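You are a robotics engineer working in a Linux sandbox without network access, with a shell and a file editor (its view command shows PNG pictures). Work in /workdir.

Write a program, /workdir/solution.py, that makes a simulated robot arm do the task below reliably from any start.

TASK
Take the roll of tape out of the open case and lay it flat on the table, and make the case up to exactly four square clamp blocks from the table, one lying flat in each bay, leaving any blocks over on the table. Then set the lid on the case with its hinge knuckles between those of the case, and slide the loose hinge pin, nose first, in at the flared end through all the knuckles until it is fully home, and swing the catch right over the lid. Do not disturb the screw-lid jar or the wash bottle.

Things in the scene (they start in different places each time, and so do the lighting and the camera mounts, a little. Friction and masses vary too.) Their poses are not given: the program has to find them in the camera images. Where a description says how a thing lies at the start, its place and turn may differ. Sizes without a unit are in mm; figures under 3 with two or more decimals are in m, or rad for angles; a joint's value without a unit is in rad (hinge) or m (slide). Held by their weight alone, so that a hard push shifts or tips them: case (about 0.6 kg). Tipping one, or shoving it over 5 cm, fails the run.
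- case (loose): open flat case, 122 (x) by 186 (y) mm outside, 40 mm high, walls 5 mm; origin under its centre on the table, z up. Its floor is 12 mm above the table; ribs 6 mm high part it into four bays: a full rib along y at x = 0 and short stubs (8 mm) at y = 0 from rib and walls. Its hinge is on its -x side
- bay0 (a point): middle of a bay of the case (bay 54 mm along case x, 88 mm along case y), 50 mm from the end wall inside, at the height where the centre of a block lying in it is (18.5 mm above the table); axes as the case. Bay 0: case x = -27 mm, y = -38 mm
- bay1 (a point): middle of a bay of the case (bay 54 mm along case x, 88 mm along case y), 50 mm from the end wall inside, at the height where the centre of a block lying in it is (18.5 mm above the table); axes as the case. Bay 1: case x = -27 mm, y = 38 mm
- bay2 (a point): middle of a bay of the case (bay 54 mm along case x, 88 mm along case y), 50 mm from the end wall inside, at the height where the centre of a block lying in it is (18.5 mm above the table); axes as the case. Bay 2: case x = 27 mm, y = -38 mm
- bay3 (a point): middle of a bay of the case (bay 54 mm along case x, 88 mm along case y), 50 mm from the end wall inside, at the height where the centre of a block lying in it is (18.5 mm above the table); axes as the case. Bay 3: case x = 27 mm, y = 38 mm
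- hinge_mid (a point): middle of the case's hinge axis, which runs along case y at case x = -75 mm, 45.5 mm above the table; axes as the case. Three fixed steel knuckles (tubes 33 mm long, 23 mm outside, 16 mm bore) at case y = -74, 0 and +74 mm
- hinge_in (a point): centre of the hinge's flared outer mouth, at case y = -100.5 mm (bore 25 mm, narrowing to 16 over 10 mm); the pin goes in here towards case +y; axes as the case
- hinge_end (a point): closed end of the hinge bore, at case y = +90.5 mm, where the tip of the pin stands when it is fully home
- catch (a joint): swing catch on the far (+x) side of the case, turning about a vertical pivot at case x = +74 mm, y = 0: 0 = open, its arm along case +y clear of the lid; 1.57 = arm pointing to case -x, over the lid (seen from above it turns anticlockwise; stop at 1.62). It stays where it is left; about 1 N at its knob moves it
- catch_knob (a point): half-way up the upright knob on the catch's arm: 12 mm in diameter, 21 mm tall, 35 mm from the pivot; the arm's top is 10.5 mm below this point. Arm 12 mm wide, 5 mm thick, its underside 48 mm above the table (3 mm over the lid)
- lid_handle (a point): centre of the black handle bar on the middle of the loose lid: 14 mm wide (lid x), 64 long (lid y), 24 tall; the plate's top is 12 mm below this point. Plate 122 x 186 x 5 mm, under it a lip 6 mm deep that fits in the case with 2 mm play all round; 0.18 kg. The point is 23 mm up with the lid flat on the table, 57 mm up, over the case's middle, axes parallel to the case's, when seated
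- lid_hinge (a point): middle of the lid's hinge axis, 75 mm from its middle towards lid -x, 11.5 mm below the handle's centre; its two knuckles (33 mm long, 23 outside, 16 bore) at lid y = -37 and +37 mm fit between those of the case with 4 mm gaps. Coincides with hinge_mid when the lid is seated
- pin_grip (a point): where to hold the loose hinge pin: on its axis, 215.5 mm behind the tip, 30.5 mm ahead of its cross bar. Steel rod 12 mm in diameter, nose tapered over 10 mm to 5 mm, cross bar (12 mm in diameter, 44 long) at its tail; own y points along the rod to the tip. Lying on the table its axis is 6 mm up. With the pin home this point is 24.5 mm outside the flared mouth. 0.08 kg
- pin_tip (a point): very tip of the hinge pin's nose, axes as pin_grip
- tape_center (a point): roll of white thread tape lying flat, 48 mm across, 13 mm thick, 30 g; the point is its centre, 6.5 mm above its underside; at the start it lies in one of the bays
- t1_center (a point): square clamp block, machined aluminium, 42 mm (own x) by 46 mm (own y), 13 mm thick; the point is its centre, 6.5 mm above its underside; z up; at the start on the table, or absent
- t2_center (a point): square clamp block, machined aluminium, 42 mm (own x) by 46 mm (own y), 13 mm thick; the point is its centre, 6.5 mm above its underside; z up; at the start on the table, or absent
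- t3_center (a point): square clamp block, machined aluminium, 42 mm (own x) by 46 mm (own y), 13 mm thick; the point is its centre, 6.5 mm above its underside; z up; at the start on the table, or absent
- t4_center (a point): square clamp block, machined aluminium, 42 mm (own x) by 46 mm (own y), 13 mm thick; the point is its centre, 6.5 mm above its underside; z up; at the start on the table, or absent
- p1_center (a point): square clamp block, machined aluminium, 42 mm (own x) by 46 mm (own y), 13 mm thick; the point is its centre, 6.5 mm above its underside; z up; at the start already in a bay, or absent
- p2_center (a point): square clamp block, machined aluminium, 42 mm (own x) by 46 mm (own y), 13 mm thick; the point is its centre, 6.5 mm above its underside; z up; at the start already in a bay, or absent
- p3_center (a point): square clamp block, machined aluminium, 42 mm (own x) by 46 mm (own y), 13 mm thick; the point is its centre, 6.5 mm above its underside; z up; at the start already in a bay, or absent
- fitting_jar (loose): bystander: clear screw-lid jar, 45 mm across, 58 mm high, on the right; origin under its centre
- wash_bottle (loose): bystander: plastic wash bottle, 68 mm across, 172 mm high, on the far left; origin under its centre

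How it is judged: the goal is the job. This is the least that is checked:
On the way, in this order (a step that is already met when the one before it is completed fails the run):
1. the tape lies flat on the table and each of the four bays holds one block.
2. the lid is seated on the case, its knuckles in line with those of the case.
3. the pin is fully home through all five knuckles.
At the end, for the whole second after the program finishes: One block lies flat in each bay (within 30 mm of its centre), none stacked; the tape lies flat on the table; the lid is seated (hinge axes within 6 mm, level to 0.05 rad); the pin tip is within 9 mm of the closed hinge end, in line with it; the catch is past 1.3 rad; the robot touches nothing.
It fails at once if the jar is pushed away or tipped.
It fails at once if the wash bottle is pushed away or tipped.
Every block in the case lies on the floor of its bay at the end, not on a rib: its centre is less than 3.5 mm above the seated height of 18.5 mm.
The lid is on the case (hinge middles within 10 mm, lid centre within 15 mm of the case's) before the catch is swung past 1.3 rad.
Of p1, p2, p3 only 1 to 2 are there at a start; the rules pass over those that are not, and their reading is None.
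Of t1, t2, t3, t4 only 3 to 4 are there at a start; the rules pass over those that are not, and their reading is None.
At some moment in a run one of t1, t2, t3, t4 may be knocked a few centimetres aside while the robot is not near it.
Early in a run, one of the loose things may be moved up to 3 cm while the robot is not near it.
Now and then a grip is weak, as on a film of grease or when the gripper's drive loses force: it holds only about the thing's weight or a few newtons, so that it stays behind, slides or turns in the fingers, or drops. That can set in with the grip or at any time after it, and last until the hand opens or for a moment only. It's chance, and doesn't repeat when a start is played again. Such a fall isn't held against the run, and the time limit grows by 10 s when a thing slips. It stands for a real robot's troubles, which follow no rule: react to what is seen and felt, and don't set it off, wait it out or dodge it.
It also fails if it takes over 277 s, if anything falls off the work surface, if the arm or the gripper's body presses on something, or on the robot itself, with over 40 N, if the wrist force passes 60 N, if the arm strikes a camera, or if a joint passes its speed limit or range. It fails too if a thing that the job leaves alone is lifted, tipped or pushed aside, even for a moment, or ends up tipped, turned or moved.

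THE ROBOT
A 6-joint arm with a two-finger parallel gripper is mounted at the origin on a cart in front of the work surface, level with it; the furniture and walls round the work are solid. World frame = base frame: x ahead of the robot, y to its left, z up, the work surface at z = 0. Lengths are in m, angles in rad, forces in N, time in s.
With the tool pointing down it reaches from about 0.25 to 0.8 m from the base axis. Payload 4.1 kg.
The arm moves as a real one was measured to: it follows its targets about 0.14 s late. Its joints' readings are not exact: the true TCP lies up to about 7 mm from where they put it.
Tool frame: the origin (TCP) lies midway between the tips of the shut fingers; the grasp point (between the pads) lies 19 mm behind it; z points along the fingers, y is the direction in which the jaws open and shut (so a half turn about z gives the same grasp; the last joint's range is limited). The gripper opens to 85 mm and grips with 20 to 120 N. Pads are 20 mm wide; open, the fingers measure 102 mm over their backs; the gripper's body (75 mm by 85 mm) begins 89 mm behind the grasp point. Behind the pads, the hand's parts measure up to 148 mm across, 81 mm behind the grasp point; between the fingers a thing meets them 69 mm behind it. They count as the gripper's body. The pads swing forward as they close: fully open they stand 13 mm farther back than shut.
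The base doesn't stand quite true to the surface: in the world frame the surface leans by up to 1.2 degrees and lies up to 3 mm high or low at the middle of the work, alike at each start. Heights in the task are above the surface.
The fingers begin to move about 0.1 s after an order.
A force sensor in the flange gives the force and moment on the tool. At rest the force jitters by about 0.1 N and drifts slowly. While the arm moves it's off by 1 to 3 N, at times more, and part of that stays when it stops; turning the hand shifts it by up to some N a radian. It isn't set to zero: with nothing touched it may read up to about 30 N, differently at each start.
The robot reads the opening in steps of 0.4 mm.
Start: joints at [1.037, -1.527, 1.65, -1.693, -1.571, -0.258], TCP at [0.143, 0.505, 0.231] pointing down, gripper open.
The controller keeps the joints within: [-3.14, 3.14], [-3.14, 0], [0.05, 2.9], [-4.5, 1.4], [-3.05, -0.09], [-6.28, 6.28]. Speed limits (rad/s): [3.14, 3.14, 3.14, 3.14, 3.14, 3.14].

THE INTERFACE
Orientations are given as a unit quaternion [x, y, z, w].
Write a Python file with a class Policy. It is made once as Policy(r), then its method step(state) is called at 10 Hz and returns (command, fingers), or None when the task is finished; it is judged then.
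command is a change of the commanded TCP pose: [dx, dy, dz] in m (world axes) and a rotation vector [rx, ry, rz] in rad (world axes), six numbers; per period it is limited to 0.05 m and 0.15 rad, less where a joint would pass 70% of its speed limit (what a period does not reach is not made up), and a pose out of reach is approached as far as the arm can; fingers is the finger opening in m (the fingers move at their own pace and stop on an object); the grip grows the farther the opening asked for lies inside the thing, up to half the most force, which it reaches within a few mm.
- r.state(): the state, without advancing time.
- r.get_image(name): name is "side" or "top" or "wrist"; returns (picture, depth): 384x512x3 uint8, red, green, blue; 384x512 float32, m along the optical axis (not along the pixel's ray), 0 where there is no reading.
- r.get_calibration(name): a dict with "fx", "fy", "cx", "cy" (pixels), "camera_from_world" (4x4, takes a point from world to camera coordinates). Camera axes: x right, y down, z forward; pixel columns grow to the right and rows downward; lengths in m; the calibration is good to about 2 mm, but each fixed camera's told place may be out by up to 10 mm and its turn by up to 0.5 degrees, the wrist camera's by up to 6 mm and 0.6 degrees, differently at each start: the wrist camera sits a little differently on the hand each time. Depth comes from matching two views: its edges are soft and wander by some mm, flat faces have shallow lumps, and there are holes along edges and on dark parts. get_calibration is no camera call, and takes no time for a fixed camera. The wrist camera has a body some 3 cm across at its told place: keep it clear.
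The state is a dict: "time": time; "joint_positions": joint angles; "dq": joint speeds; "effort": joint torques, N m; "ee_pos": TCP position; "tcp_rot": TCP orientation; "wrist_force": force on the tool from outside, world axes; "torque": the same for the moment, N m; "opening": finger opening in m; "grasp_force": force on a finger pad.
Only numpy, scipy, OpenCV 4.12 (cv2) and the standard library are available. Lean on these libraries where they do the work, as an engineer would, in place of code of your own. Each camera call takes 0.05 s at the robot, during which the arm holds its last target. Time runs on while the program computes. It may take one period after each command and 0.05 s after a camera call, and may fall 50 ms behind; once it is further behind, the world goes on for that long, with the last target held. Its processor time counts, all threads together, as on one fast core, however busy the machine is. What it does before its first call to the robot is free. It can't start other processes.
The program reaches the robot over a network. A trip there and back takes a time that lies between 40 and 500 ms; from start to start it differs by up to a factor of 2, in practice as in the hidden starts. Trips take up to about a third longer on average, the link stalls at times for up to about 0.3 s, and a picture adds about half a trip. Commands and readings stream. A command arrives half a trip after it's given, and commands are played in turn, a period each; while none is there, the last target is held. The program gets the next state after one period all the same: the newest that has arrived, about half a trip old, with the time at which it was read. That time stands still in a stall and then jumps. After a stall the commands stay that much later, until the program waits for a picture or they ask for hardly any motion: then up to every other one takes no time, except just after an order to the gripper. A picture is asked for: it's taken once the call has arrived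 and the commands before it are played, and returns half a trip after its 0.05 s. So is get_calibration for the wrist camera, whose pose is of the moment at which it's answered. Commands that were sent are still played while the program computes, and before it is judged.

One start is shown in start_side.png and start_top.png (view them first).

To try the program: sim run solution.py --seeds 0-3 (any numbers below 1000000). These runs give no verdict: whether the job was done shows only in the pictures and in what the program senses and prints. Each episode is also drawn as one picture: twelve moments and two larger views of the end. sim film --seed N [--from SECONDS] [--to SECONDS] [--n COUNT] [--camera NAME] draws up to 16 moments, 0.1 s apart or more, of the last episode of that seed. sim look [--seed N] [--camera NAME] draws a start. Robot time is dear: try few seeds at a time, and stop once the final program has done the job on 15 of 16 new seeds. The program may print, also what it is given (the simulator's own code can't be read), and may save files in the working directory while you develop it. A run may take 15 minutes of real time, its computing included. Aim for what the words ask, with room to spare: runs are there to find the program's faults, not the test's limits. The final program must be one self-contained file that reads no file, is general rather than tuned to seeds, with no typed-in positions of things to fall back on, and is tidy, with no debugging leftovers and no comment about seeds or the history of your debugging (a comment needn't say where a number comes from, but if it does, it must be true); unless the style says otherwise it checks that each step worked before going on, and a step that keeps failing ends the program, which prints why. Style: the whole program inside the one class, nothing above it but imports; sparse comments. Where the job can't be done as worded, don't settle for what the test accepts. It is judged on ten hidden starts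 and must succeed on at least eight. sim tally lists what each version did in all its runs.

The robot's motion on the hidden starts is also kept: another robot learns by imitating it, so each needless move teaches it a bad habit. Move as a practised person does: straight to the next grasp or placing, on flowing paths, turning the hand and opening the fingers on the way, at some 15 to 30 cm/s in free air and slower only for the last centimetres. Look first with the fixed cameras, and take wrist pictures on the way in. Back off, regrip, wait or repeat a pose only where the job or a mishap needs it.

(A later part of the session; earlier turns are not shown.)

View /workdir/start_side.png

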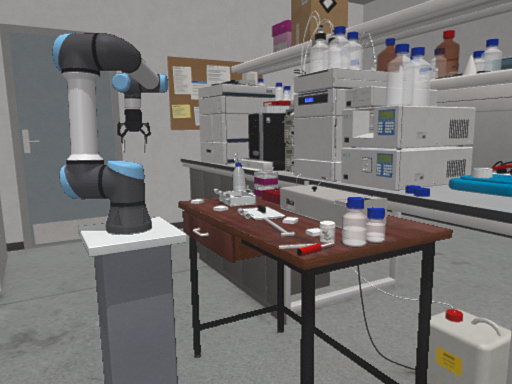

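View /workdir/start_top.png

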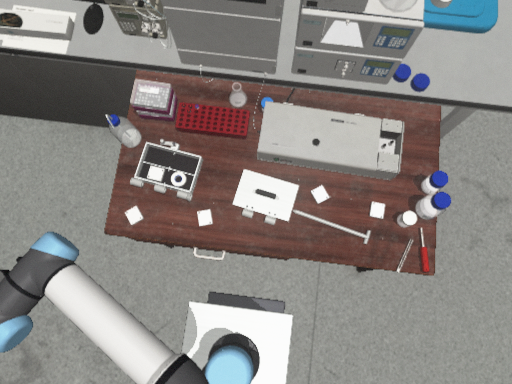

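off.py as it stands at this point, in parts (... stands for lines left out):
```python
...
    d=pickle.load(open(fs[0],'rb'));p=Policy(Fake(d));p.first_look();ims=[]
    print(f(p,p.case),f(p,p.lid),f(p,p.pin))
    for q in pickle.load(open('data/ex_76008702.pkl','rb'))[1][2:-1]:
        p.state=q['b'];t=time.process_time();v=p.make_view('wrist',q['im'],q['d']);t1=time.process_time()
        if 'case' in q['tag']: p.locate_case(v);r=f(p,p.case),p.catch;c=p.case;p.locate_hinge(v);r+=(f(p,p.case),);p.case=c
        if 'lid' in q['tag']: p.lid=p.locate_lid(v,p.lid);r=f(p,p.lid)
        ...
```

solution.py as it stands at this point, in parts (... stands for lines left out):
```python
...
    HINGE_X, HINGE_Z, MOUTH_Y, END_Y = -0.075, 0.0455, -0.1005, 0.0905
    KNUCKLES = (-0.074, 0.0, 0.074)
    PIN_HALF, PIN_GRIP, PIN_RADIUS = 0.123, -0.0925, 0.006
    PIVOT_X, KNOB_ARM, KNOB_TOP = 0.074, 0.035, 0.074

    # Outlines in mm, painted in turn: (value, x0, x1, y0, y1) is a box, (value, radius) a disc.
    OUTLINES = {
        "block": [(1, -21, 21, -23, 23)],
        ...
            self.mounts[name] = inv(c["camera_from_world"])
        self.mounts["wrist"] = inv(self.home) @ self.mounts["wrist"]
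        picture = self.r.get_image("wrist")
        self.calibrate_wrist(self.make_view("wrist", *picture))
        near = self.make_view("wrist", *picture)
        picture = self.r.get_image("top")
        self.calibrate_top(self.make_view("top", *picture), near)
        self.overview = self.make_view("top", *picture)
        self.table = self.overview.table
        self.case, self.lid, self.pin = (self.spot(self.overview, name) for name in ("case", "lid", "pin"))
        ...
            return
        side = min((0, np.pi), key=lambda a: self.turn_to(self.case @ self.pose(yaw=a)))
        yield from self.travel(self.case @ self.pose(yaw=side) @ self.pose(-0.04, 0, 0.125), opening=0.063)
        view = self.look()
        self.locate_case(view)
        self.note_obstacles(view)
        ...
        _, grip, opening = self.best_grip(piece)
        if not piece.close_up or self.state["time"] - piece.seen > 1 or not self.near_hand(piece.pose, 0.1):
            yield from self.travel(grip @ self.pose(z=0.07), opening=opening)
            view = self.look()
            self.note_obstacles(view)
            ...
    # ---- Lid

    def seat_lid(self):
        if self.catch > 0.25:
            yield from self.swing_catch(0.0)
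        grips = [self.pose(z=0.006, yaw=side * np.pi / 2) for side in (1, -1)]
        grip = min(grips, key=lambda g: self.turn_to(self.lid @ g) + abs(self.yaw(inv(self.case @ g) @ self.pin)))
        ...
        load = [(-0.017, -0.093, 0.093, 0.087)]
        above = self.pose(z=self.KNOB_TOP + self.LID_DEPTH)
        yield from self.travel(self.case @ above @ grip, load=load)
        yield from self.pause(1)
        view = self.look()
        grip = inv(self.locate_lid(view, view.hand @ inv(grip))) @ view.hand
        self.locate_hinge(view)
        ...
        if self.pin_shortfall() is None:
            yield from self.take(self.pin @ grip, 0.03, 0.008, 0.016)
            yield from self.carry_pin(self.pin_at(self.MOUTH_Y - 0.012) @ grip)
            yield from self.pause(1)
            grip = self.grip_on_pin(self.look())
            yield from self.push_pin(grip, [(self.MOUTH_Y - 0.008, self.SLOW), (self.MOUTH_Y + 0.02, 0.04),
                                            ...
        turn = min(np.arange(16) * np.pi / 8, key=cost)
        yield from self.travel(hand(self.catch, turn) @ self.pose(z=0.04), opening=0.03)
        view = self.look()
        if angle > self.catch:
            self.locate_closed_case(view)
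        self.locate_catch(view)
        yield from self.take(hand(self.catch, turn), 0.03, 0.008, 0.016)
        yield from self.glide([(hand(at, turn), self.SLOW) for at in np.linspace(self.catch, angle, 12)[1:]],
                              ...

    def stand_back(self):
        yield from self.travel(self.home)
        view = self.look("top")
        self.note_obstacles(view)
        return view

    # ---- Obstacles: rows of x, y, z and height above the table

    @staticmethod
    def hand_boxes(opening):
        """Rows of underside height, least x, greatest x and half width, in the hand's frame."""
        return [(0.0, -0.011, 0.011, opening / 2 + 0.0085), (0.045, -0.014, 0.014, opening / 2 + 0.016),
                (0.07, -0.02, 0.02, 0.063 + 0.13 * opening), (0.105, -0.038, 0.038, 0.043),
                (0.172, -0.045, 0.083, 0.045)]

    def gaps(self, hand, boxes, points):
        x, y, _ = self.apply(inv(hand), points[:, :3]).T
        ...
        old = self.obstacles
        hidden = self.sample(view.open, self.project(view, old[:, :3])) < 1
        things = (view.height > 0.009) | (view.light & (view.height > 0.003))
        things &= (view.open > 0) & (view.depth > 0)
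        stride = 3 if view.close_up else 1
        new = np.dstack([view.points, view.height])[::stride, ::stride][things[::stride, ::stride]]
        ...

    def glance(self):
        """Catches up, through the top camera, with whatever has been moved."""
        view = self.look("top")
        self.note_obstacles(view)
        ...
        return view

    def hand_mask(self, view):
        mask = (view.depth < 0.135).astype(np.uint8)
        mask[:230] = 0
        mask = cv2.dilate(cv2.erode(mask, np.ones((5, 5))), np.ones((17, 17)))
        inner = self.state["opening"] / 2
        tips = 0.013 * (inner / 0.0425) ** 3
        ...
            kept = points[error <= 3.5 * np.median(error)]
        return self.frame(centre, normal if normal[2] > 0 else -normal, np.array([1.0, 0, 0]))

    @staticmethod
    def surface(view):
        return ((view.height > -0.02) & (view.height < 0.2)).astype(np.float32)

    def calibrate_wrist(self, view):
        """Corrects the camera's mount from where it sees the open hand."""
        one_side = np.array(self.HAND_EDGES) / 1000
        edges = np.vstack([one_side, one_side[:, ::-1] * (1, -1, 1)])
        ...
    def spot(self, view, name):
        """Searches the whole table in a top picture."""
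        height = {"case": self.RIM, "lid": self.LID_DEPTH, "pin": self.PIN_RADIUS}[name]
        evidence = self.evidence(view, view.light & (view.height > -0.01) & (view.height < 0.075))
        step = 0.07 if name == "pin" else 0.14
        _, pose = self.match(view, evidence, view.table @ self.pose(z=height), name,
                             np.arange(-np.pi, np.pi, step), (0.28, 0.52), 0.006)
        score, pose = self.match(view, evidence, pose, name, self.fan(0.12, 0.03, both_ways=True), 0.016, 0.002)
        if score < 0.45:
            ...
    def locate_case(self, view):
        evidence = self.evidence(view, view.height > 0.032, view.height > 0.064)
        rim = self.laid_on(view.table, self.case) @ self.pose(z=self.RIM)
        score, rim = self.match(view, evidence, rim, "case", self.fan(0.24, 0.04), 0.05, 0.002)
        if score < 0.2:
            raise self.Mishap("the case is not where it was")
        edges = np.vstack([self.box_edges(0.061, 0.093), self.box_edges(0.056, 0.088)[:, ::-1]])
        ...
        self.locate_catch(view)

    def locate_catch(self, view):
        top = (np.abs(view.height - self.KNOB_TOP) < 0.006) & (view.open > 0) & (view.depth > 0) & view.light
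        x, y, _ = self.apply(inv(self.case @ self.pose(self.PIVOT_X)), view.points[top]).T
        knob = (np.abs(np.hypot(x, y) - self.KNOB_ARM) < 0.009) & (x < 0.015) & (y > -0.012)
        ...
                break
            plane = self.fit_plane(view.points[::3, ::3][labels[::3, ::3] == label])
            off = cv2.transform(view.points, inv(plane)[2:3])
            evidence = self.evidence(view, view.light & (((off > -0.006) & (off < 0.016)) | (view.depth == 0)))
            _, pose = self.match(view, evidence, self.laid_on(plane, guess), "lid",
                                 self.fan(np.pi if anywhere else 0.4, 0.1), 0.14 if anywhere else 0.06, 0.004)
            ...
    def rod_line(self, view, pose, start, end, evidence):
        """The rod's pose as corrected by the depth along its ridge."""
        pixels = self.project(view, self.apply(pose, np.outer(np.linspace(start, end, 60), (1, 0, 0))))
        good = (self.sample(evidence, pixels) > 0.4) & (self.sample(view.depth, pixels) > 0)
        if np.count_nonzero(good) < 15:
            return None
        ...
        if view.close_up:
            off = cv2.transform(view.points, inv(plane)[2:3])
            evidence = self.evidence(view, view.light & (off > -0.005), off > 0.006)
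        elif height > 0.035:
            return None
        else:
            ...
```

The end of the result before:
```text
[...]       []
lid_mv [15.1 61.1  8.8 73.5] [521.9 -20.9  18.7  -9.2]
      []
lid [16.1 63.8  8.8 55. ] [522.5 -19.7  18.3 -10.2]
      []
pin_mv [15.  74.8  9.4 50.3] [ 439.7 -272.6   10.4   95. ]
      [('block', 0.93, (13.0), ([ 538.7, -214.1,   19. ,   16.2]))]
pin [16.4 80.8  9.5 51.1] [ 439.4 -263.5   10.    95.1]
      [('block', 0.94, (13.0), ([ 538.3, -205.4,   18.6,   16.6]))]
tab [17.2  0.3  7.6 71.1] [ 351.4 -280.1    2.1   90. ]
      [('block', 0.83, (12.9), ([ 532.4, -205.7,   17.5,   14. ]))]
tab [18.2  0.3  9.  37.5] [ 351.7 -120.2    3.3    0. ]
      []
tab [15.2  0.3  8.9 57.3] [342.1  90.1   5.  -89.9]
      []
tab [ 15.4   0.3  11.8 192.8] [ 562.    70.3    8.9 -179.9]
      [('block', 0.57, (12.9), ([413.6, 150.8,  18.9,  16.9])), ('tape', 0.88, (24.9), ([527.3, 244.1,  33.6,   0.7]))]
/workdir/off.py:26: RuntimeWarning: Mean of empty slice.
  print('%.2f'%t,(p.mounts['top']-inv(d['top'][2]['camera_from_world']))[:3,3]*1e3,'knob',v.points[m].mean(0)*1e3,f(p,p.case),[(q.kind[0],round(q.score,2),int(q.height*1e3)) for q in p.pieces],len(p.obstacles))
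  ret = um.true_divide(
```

View /workdir/a.png

View /workdir/b.png

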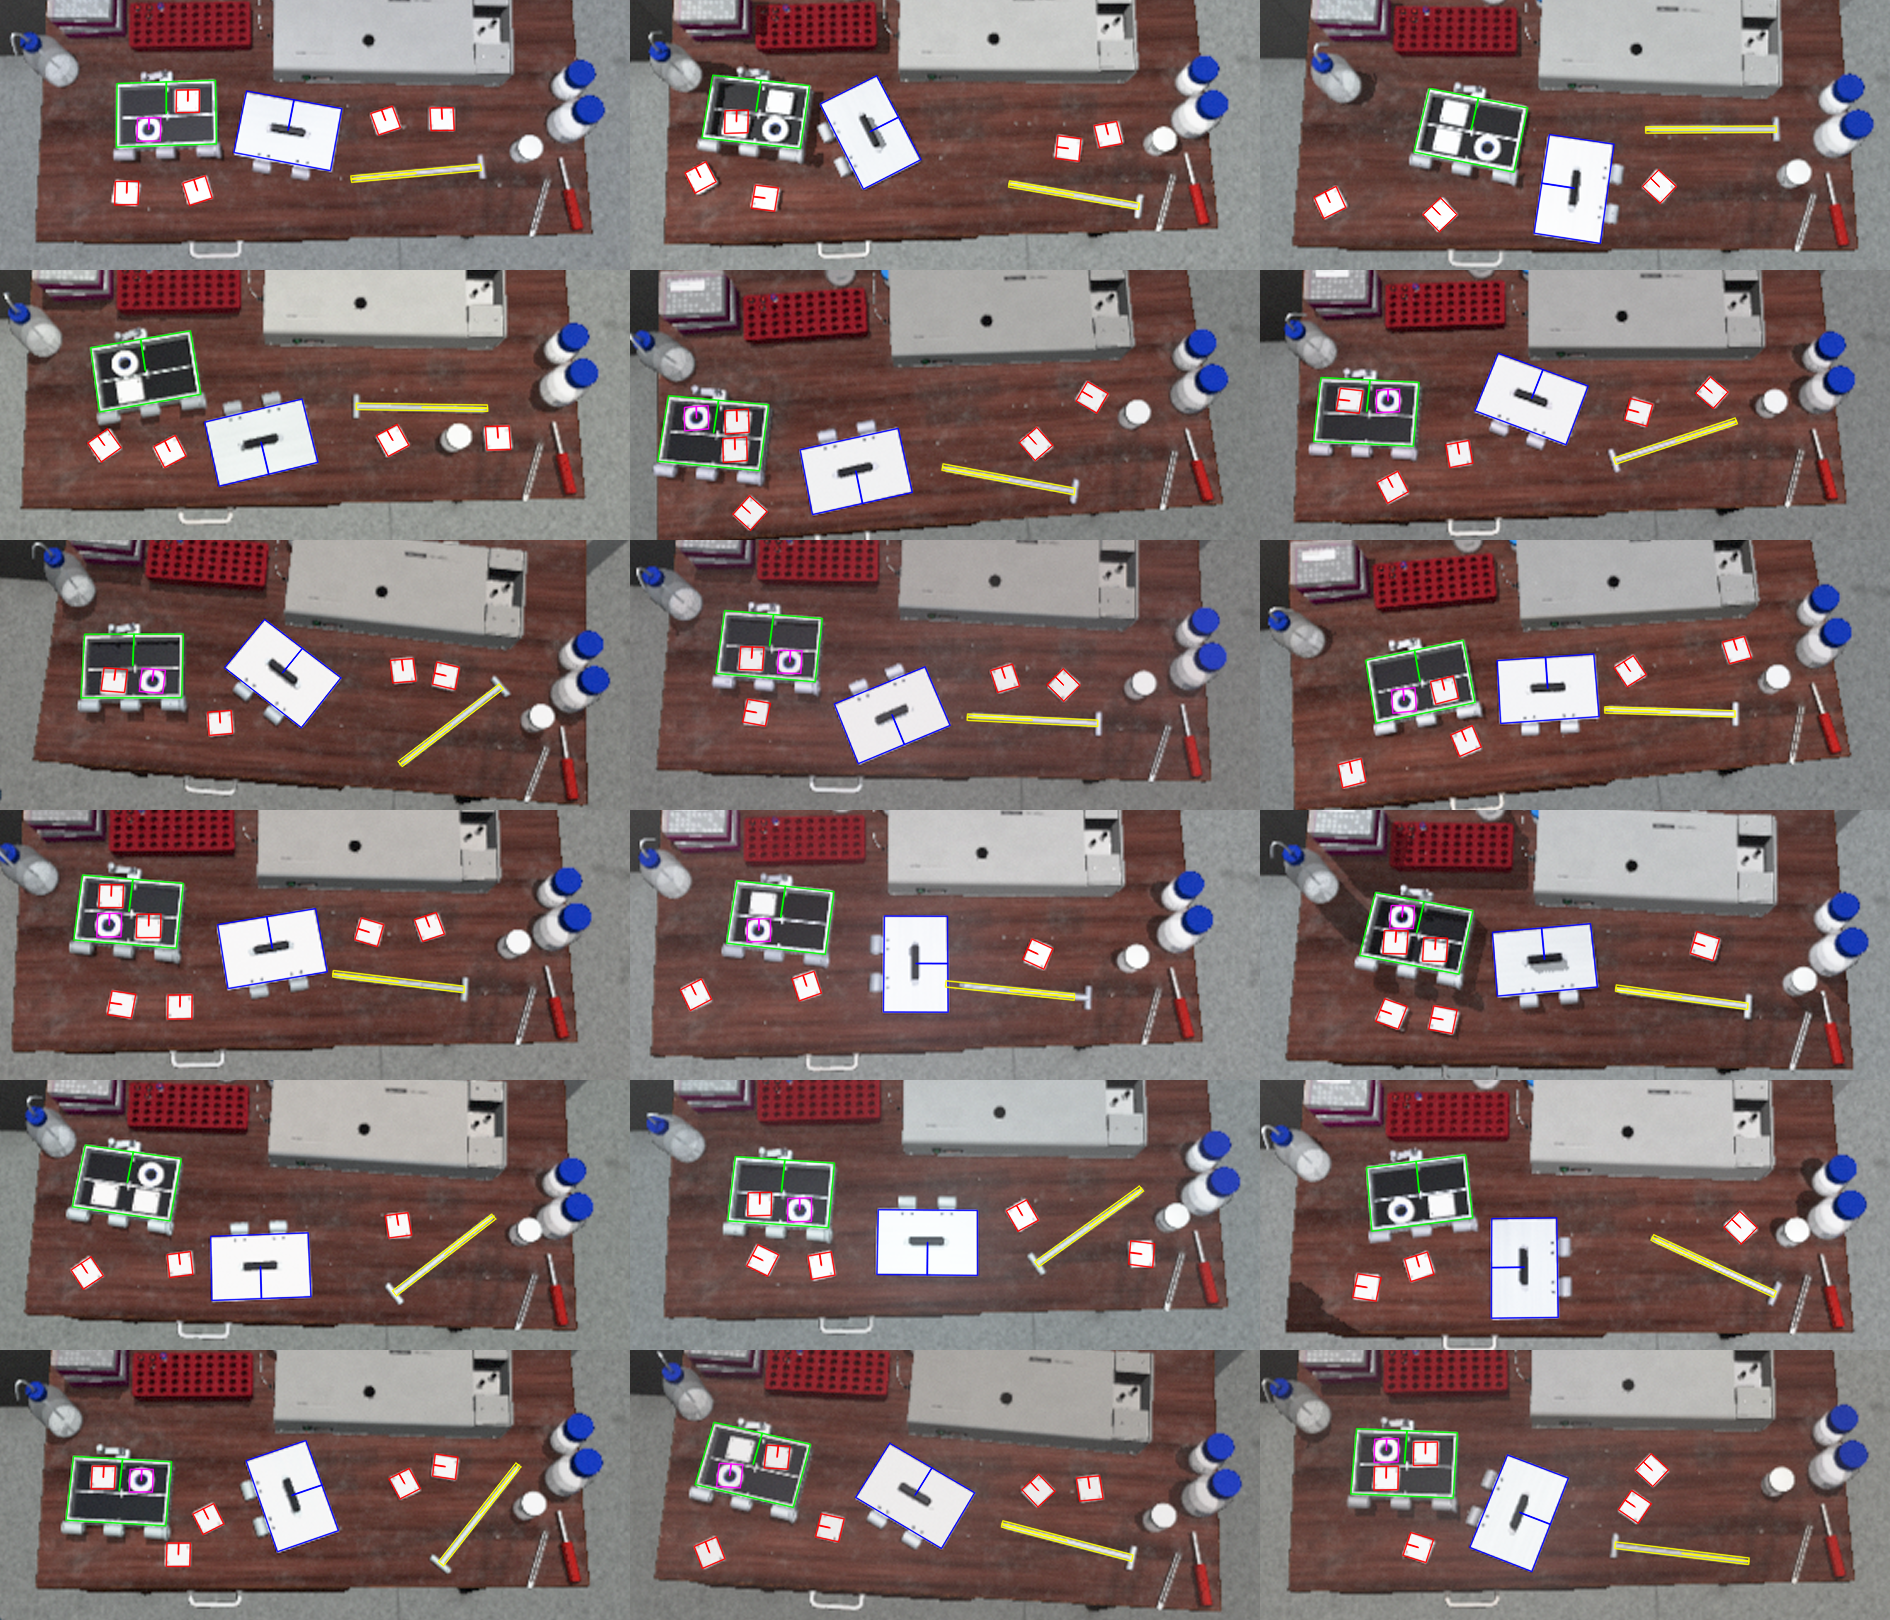

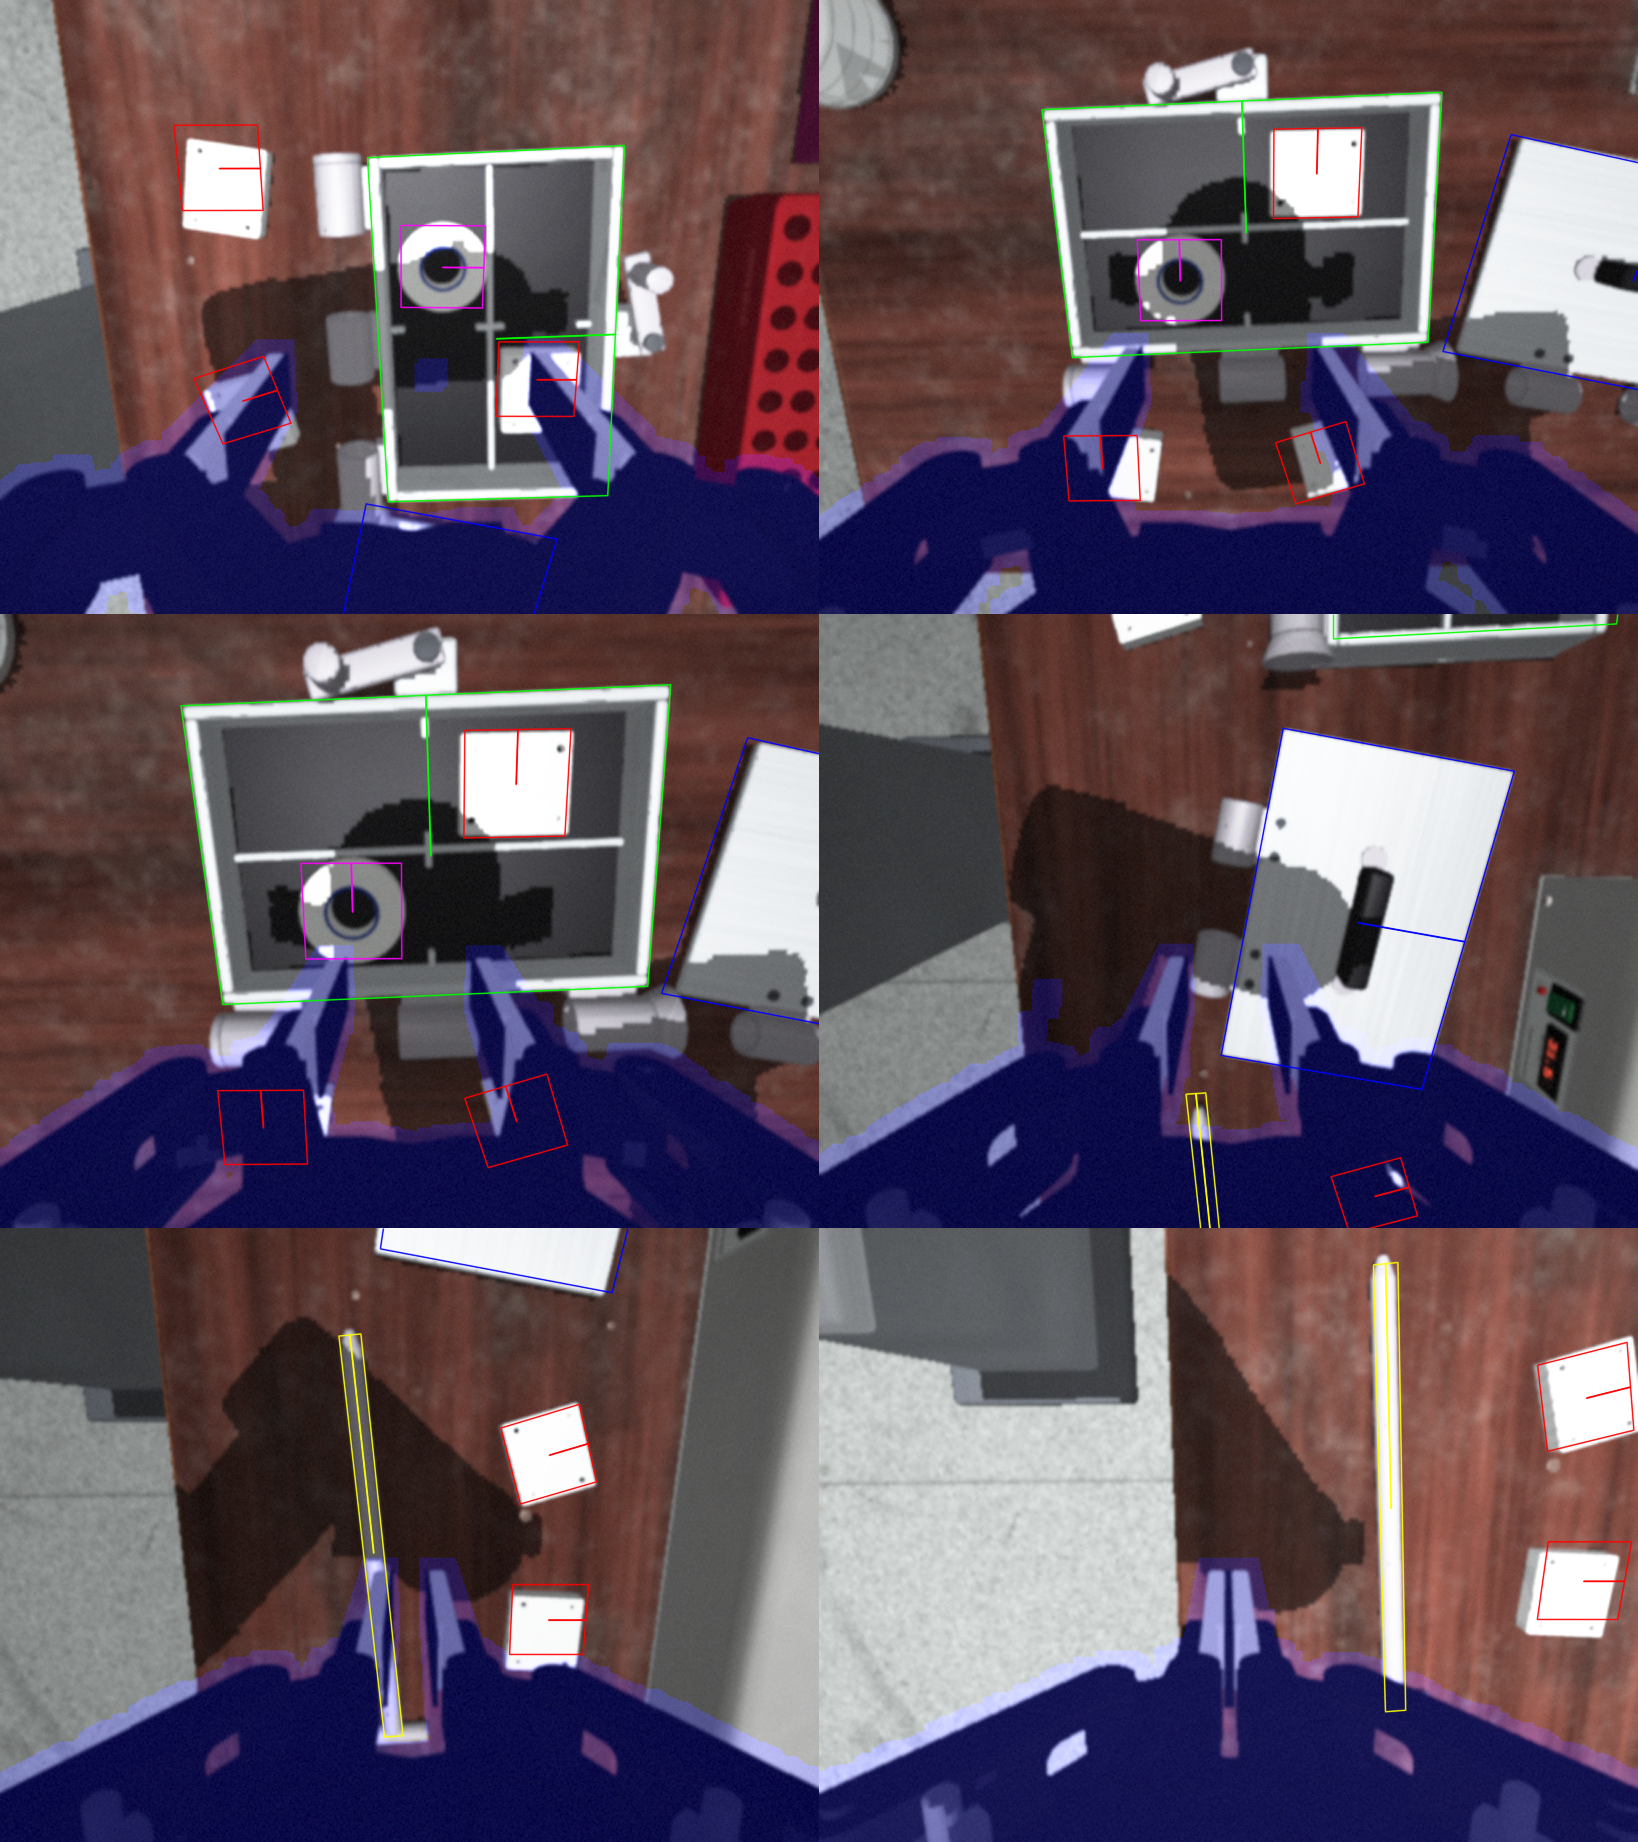

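```bash
cd /workdir; cat > ed.py <<'E'
def edit(*pairs, path='/workdir/solution.py'):
    s=open(path).read()
    for a,b in pairs:
        assert s.count(a)==1,(s.count(a),a)
        s=s.replace(a,b)
    open(path,'w').write(s)
def func(name,text,path='/workdir/solution.py'):
    import re
    s=open(path).read()
    m=re.search(r'(    @staticmethod\n)?    def %s\(.*?\n(?=\n    def |\n    @|\n    # ----|\Z)'%name,s,re.S)
    s=s[:m.start()]+(text.strip('\n')+'\n'+s[m.end():] if text else s[m.end()+1:])
    open(path,'w').write(s)
E
cat > e1.py <<'E'
from ed import *
s=open('solution.py').read()
s=s.replace('        yield from self.pause(1)\n        view = self.look()','        view = self.look()').replace('            yield from self.pause(1)\n            grip = self.grip_on_pin(self.look())','            grip = self.grip_on_pin((yield from self.look()))')
s=s.replace('view = self.look()','view = yield from self.look()').replace('view = self.look("top")','view = self.picture("top")')
open('solution.py','w').write(s)
func('look','''
    def look(self):
        """A wrist picture, taken as the hand comes to rest."""
        for _ in range(6):
            behind = self.coordinates(self.hand_pose(self.state), self.target[5]) - self.target
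            if norm(behind[:3]) < 0.004 and norm(behind[3:]) < 0.015:
                break
            yield from self.pause(1)
        view = self.picture("wrist")
        self.table = view.table
        return view

    def picture(self, name):
        before = self.r.state()
        colour, depth = self.r.get_image(name)
        self.state = self.r.state()
        # The shutter falls about half-way between the two readings.
        poses = [self.coordinates(self.hand_pose(state), self.target[5]) for state in (before, self.state)]
        return self.make_view(name, colour, depth, self.matrix(0.4 * poses[0] + 0.6 * poses[1]))
''')
func('make_view','''
    def make_view(self, name, colour, depth, hand):
        for _ in range(3):
            nearest = cv2.erode(np.where(depth > 0, depth, np.float32(9)), np.ones((3, 3)))
            depth = np.where((depth > 0) | (nearest == 9), depth, nearest)
        view = SimpleNamespace(close_up=name == "wrist", depth=depth, hand=hand)
        view.lens, rays = self.lenses[name]
        view.camera = hand @ self.mounts[name] if view.close_up else self.mounts[name]
        view.points = cv2.transform(rays * cv2.merge([depth] * 3), view.camera[:3])
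        red, view.grey, _ = cv2.split(cv2.GaussianBlur(colour.astype(np.float32), (3, 3), 0.7))
        view.wood = red > 1.2 * view.grey + 3
        view.table = self.fit_table(view.points[::5, ::5][view.wood[::5, ::5]])
        view.height = cv2.transform(view.points, inv(view.table)[2:3])
        view.height[depth == 0] = 0
        if view.close_up:
            view.light = ~view.wood & (view.grey > 50)
            robot = self.hand_mask(view)
        else:
            view.light = ~view.wood & (view.grey > 2.1 * np.median(view.grey[view.wood]))
            robot = cv2.dilate((view.height > 0.2).astype(np.uint8), np.ones((13, 13)))
            for centre in self.project(view, self.apply(hand, np.outer(np.linspace(0, 0.2, 6), (0, 0, 1)))):
                cv2.circle(robot, centre.astype(int).tolist(), 32, 1, -1)
        view.open = ((robot == 0) & (depth > 0)).astype(np.float32)
        return view
''')
func('surface','''
    @staticmethod
    def surface(view):
        """The table top with all that is on it; colour marks its edge better than depth does."""
        level = ((view.height > -0.02) & (view.height < 0.2) & (view.depth > 0)).astype(np.float32)
        return np.maximum(level, cv2.dilate(level, np.ones((7, 7))) * view.wood)
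''')
edit(('''        mask = (view.depth < 0.135).astype(np.uint8)
        mask[:230] = 0
        mask = cv2.dilate(cv2.erode(mask, np.ones((5, 5))), np.ones((17, 17)))''','''        mask = ((view.depth > 0) & (view.depth < 0.135)).astype(np.uint8)
        mask[:230] = 0
        mask = cv2.dilate(mask, np.ones((15, 15)))'''),
('''        self.calibrate_wrist(self.make_view("wrist", *picture))
        near = self.make_view("wrist", *picture)''','''        self.calibrate_wrist(self.make_view("wrist", *picture, self.home))
        near = self.make_view("wrist", *picture, self.home)'''),
('self.make_view("top", *picture), near)','self.make_view("top", *picture, self.home), near)'),
('= self.make_view("top", *picture)','= self.make_view("top", *picture, self.home)'),
('''        evidence = self.evidence(view, view.light & (view.height > -0.01) & (view.height < 0.075))
''','''        evidence = self.evidence(view, view.light & (view.height > -0.01) & (view.height < 0.075))
        if name == "pin":
            evidence[cv2.dilate(cv2.erode(evidence, np.ones((7, 7))), np.ones((9, 9))) > 0] = -0.5
'''),
('elif height > 0.035:','elif height > 0.035 or self.in_case(plane):'),
('''        score, rim = self.match(view, evidence, rim, "case", self.fan(0.24, 0.04), 0.05, 0.002)
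''','''        _, rim = self.match(view, evidence, rim, "case", self.fan(0.24, 0.06), 0.052, 0.004)
        score, rim = self.match(view, evidence, rim, "case", self.fan(0.025, 0.025), 0.004, 0.002)
'''),
('things &= (view.open > 0) & (view.depth > 0)','things &= view.open > 0'),
(' & (view.open > 0) & (view.depth > 0) & view.light',' & (view.open > 0) & view.light'),
('view.light & (((off > -0.006) & (off < 0.016)) | (view.depth == 0)))','view.light & (off > -0.006) & (off < 0.016))'),
('(self.sample(evidence, pixels) > 0.4) & (self.sample(view.depth, pixels) > 0)','self.sample(evidence, pixels) > 0.4'),
('''        if self.catch > 0.25:
            yield from self.swing_catch(0.0)''','''        if self.catch > self.CATCH_CLEAR:
            yield from self.swing_catch(0.03)'''),
('''0.074, 0.035, 0.074
''','''0.074, 0.035, 0.074
    CATCH_CLEAR = 0.15  # beyond this the arm's corner is in the lid's way
'''),
('''        view = yield from self.look()
        if angle > self.catch:
            self.locate_closed_case(view)
        self.locate_catch(view)
''','''        if angle > self.catch:
            self.locate_closed_case((yield from self.look()))
'''))
E
python3 e1.py; sed -i "s/q\['im'\],q\['d'\])/q['im'],q['d'],p.matrix(.4*p.coordinates(p.hand_pose(q['a']),0)+.6*p.coordinates(p.hand_pose(q['b']),0)))/" off.py
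OMP_NUM_THREADS=1 python3 off.py 2>&1| sed 's/np.float64//g; s/array//g' | cut -c1-260
cat > dbg_tail.py <<'E'

import pickle as _pk, time as _tm, traceback as _tb
_Base=Policy
np.set_printoptions(precision=1,suppress=True,linewidth=170)
class Policy(_Base):
    def __init__(s,r):
        s.fh=open('/workdir/data/run_%s.pkl'%SEED,'wb'); s.tag=''; s.done=set(); s.force_open=0
        super().__init__(r)
    def rec(s,*a): _pk.dump(a,s.fh); s.fh.flush()
    def say(s,*a): print('%.1f'%s.state['time'],*a)
    def f(s,T): return np.r_[T[:3,3]*1e3,np.degrees(s.coordinates(T,0)[3:])]
    def step(s,st):
        try: c=super().step(st)
        except Exception: print(_tb.format_exc()); return None
        if c is not None and FAULT: c=FAULT(s,st,c)
        s.rec('st',st,s.target,s.fingers,s.tag)
        return c
    def make_view(s,name,im,d,hand):
        s.rec('pic',name,im,d.astype(np.float32),hand,{k:getattr(s,k) for k in 'state target mounts table case lid pin catch pieces obstacles tag fingers'.split()})
        return super().make_view(name,im,d,hand)
    def match(s,v,e,g,name,*a):
        r=super().match(v,e,g,name,*a); s.sc=round(r[0],2); return r
    def locate_case(s,v): super().locate_case(v); s.say('case',s.f(s.case),s.sc,'catch %.2f'%s.catch)
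    def locate_hinge(s,v): c=s.case; super().locate_hinge(v); s.say('hinge d',s.f(inv(c)@s.case),s.sc)
    def locate_lid(s,v,*a,**k): T=super().locate_lid(v,*a,**k); s.say('lid/case',s.f(inv(s.case)@T),'hand/lid',s.f(inv(T)@v.hand),s.sc); return T
    def locate_pin(s,v,*a,**k): T=super().locate_pin(v,*a,**k); s.say('pin/home',s.f(inv(s.pin_at(s.END_Y))@T),s.sc); return T
    def grip_on_pin(s,*a): T=super().grip_on_pin(*a); s.say('hand/pin',s.f(T)); return T
    def locate_closed_case(s,v): super().locate_closed_case(v); s.say('closed',s.f(s.case),'catch %.2f'%s.catch)
    def find_pieces(s,v,c,r):
        P=super().find_pieces(v,c,r)
        if r<.1: s.say('held',[(p.kind,s.f(inv(v.hand)@p.pose)) for p in P])
        elif v.close_up: s.say('pieces',*['%s%s'%(p.kind[0],s.f(inv(s.case)@p.pose)) for p in P if s.near_hand(p.pose,.06)],len(P))
        return P
    def glide(s,legs,**k):
        ok=yield from super().glide(legs,**k)
        if not ok: s.say('BUMP',s.tag)
        return ok
def _wrap(n):
    def g(s,*a,**k):
        old=s.tag; s.tag=old+'/'+n
        try: return (yield from getattr(_Base,n)(s,*a,**k))
        finally:
            s.tag=old
            if n=='take': s.say('took',s.held_width,'%.0f N'%s.state['grasp_force'])
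    setattr(Policy,n,g)
for _n in 'transfer seat_lid insert_pin swing_catch take release lower follow push_pin look'.split(): _wrap(_n)
E
cat > go.sh <<'E'
#!/bin/bash
# go.sh seed[:fault] ...
cd /workdir; mkdir -p dev
for a in "$@"; do s=${a%%:*}; f=None; [[ $a == *:* ]] && f=${a#*:}
 ( (cat solution.py; echo; cat faults.py 2>/dev/null; echo "SEED=$s; FAULT=$f"; cat dbg_tail.py) > dev/d$s.py; sim run dev/d$s.py --seeds $s 2>&1 | sed 's/array//g' > dev/o$s.txt ) 
 cat dev/o$s.txt
done
E
chmod +x go.sh; time ./go.sh 3
```

```text
/workdir/off.py:26: RuntimeWarning: Mean of empty slice.
  print('%.2f'%t,(p.mounts['top']-inv(d['top'][2]['camera_from_world']))[:3,3]*1e3,'knob',v.points[m].mean(0)*1e3,f(p,p.case),[(q.kind[0],round(q.score,2),int(q.height*1e3)) for q in p.pieces],len(p.obstacles))
numpy/_core/_methods.py:136: RuntimeWarning: invalid value encountered in divide
  ret = um.true_divide(
0.39 [-2.1 16.   7.3] knob [ 662.8 -156.2  124.9] [551.8 220.6  12.7   1.1] [('b', 0.87, 10), ('b', 0.82, 11), ('b', 0.88, 10), ('b', 0.88, 10)] 6155
0.34 [-12.    6.   -1.4] knob [ 659.9 -157.4  116.6] [556.2 289.6  11.3  -8.1] [('b', 0.89, 11), ('b', 0.78, 12), ('b', 0.81, 10), ('b', 0.81, 9)] 6153
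0.34 [-12.   12.   -1.4] knob [ 655.  -154.4  120.1] [526.3 145.6  10.2 -11.6] [('b', 0.88, 10), ('b', 0.83, 11), ('b', 0.86, 10)] 6080
0.37 [ 5.9 -0.1  6.2] knob [ 662.3 -153.   118.8] [563.2 240.9  12.3   9.1] [('b', 0.88, 11), ('b', 0.9, 11), ('b', 0.91, 11), ('b', 0.89, 10)] 6092
0.29 [-0.1  3.9 12.4] knob [ 654.5 -160.5  119.7] [504.3 348.7  11.5  -9.8] [('b', 0.93, 11), ('b', 0.81, 12), ('b', 0.83, 9)] 6133
0.30 [-4.1 11.9  8.9] knob [ 656.9 -154.7  119.4] [514.5 326.7  11.9  -5.3] [('b', 0.81, 13), ('b', 0.81, 11), ('b', 0.89, 10), ('b', 0.82, 11)] 6111
0.31 [-14.    8.    1.2] knob [ 658.2 -153.4  121.4] [503.7 296.7  12.6   4.5] [('b', 0.83, 12), ('b', 0.89, 11), ('b', 0.89, 10)] 6096
0.34 [-0.1 14.   4.3] knob [nan nan nan] [550.7 263.2  12.9  -3.5] [('b', 0.83, 11), ('b', 0.89, 10), ('b', 0.88, 10)] 6019
0.33 [-2.1 11.9  8.1] knob [ 662.2 -159.4  121.6] [533.4 213.8  11.6   4.5] [('b', 0.8, 12), ('b', 0.8, 11), ('b', 0.91, 11), ('b', 0.82, 10)] 6120
0.35 [-4.2  9.9  8.8] knob [ 663.7 -155.   120.1] [567.8 255.4  15.3  -5.3] [('b', 0.91, 10), ('b', 0.89, 11), ('b', 0.83, 9), ('b', 0.8, 8)] 6096
0.32 [-4.1  5.9  8.4] knob [ 661.4 -157.3  114.5] [569.2 224.   10.9  -8.1] [('b', 0.79, 13), ('b', 0.88, 11), ('b', 0.79, 12)] 6071
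0.33 [11.9 11.9  7.1] knob [ 662.9 -153.   123.7] [553.4 235.3  10.5  -9.8] [('b', 0.8, 12), ('b', 0.8, 9), ('b', 0.79, 11)] 6113
0.33 [-8.2  3.9  9.7] knob [ 657.4 -156.6  116.8] [566.5 286.7  13.1  -7.1] [('b', 0.8, 12), ('b', 0.9, 11), ('b', 0.79, 10)] 6198
0.35 [-12.    4.    1.6] knob [nan nan nan] [542.1 246.   11.9  -5.3] [('b', 0.82, 13), ('b', 0.79, 13), ('b', 0.8, 11), ('b', 0.8, 10)] 6178
0.32 [ 3.9 -0.   5.8] knob [ 668.5 -153.9  117.8] [575.2 228.2  11.6   7.9] [('b', 0.88, 9), ('b', 0.89, 11), ('b', 0.83, 10)] 6044
0.35 [ 3.9 18.   6.7] knob [ 660.4 -153.9  126.8] [496.8 311.4  11.9  -3.5] [('b', 0.91, 12), ('b', 0.83, 11), ('b', 0.8, 11), ('b', 0.83, 10)] 6189
0.32 [-0.   6.   3.3] knob [ 658.8 -153.1  121.5] [534.  301.2  11.9  -9.8] [('b', 0.81, 11), ('b', 0.91, 11), ('b', 0.8, 10), ('b', 0.92, 10)] 6132
0.32 [6. 6. 4.] knob [nan nan nan] [544.2 254.   10.4  -3.5] [('b', 0.8, 12), ('b', 0.92, 10), ('b', 0.81, 11)] 6105
[551.8 220.6  12.7   1.1] [519.9  -9.   22.7 -11.6] [ 435.9 -249.5   16.    94.4]
case90_mv [  9.7  43.9   4.4 108.1] (([555.8, 210. ,  11.1,   2.3]), (0.2634064962377408), ([556. , 209.7,  11.1,   2. ]))
      [('block', 0.88, (12.9), ([410.3, 285.8,  20.9,  81.2])), ('tape', 0.94, (24.9), ([527.7, 244.9,  35.5,   0.3]))]
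case90 [ 9.9 45.2  4.7 98.1] (([556.3, 209.9,  10.7,   2.4]), (0.2518587818238093), ([556.6, 209.6,  10.7,   2.2]))
      [('block', 0.87, (12.9), ([410.6, 285.4,  20.5,  -8.6])), ('tape', 0.93, (24.9), ([528.1, 244.7,  35.2,  -0.3]))]
case0_mv [  9.2  42.8   5.1 111.6] (([555.2, 210.8,  10.7,   2.3]), (0.24057698541890118), ([555.2, 210.7,  10.7,   2.2]))
      [('block', 0.92, (25.0), ([582.7, 174.3,  36.2,   0.9])), ('tape', 0.91, (25.1), ([527.5, 245.1,  35.3,  -0.3]))]
case0 [  9.8  45.4   5.4 109.6] (([555.2, 210.9,  10.7,   2.3]), (0.24189544979868857), ([555.2, 210.8,  10.7,   2.3]))
      [('block', 0.9, (25.1), ([582.8, 174.4,  36.3,   0.9])), ('tape', 0.92, (25.0), ([527.5, 245.2,  35.2,  -0.1]))]
case0l_mv [  9.4  44.2   5.8 103.7] (([555. , 211. ,  10. ,   2.3]), (0.24037398934468682), ([555. , 211.1,  10. ,   2.3]))
      [('block', 0.9, (25.0), ([582.5, 174.6,  35.5,   0.9])), ('tape', 0.89, (25.0), ([527.6, 245.2,  34.5,  -0.1]))]
case0l [  9.7  43.4   5.5 100.6] (([555. , 211.1,  10.6,   2.3]), (0.2381903352867702), ([555. , 211.1,  10.6,   2.3]))
      [('block', 0.89, (25.0), ([582.5, 174.7,  36.1,   0.9])), ('tape', 0.84, (25.0), ([527.7, 245.2,  35.1,   0.1]))]
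lid_mv [ 9.  29.4  4.6 45.2] [522.5 -19.5  18.3 -10.3]
      []
lid [ 9.9 32.6  4.9 44. ] [522.5 -19.6  18.3 -10.2]
      []
pin_mv [ 9.1 35.1  4.6 68.8] [ 439.4 -262.8   10.    95. ]
      [('block', 0.63, (10.9), ([544.7, -97. ,  16.6,  79.9])), ('block', 0.95, (12.9), ([ 538.4, -204.2,   18.6,   16.3]))]
pin [10.4 39.2  5.  60. ] [ 439.4 -263.2   10.    95. ]
      [('block', 0.94, (13.0), ([ 538.3, -205.4,   18.5,   16.6])), ('block', 0.63, (13.0), ([ 541.6, -310.5,   18.7,   -2.4]))]
tab [ 9.9  0.1  3.9 47.4] [ 351.7 -280.1    2.2   89.9]
      [('block', 0.83, (13.0), ([ 533.4, -205.5,   17.6,   12.2])), ('block', 0.95, (12.9), ([ 540.3, -310.8,   17.7,   -2.7]))]
tab [10.1  0.1  4.4 35.8] [ 351.7 -120.2    3.2    0. ]
      []
tab [ 9.1  0.1  4.5 44.2] [342.1  90.1   5.  -89.9]
      []
tab [  8.9   0.1   6.  159.5] [ 561.8   70.3    8.9 -179.8]
      [('block', 0.89, (24.9), ([582.7, 173.1,  34.6,   1. ])), ('block', 0.57, (12.9), ([413.4, 150.6,  18.9,  16.9])), ('tape', 0.9, (24.9), ([527.1, 244.1,  33.6,   0.8]))]
seed 3: ran (29.17 s, 0.67 s of it while the program computed)
  peaks (forces smoothed over 0.04 s; joint_speed as a share of its limit): {'wrist_N': 18.34, 'joint_speed': 0.28}
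  printed:
    2.9 case [555.  211.2  11.    0.3  -1.4   2.4] 0.67 catch 0.24
    2.9 pieces t[-25.7  35.5  25.1   0.2   0.   -2.7] 2
    4.7 took 0.042228 61 N
    6.4 held [('tape', ([ 1.4,  0.1, 10.3, -0.2,  0. , -1.4]))]
    7.7 pieces t[-31.  169.9  13.7  -0.3   0.1  -2.2] 1
    10.0 pieces b[-142.9  -51.4   12.9    0.     0.2   13.3] 3
    11.8 took None 0 N
    11.8 s, fill_case: the fingers closed to 38 mm
    13.5 pieces b[-142.1  -51.7   13.1   -0.6    0.2   13.1] 3
    15.8 took None 0 N
    15.8 s, fill_case: the fingers closed to 38 mm
    17.5 pieces b[-141.3  -51.6   13.1   -0.7    0.    12.9] 4
    19.9 took None 0 N
    19.9 s, fill_case: the fingers closed to 38 mm
    21.5 pieces b[-140.6  -51.4   13.2   -0.2    0.2   12.7] 3
    23.8 took None 0 N
    23.8 s, fill_case: the fingers closed to 38 mm
    25.5 pieces b[-139.8  -51.5   13.1   -1.     0.3   12.5] 3
    27.8 took None 0 N
    27.8 s, fill_case: the fingers closed to 38 mm
    Stopped, job not done: fill_case failed 5 times
seed 3 drawn, picture: /workdir/pics/film_21_3.png
1 run

real	0m59.372s
user	0m0.067s
sys	0m0.022s
```

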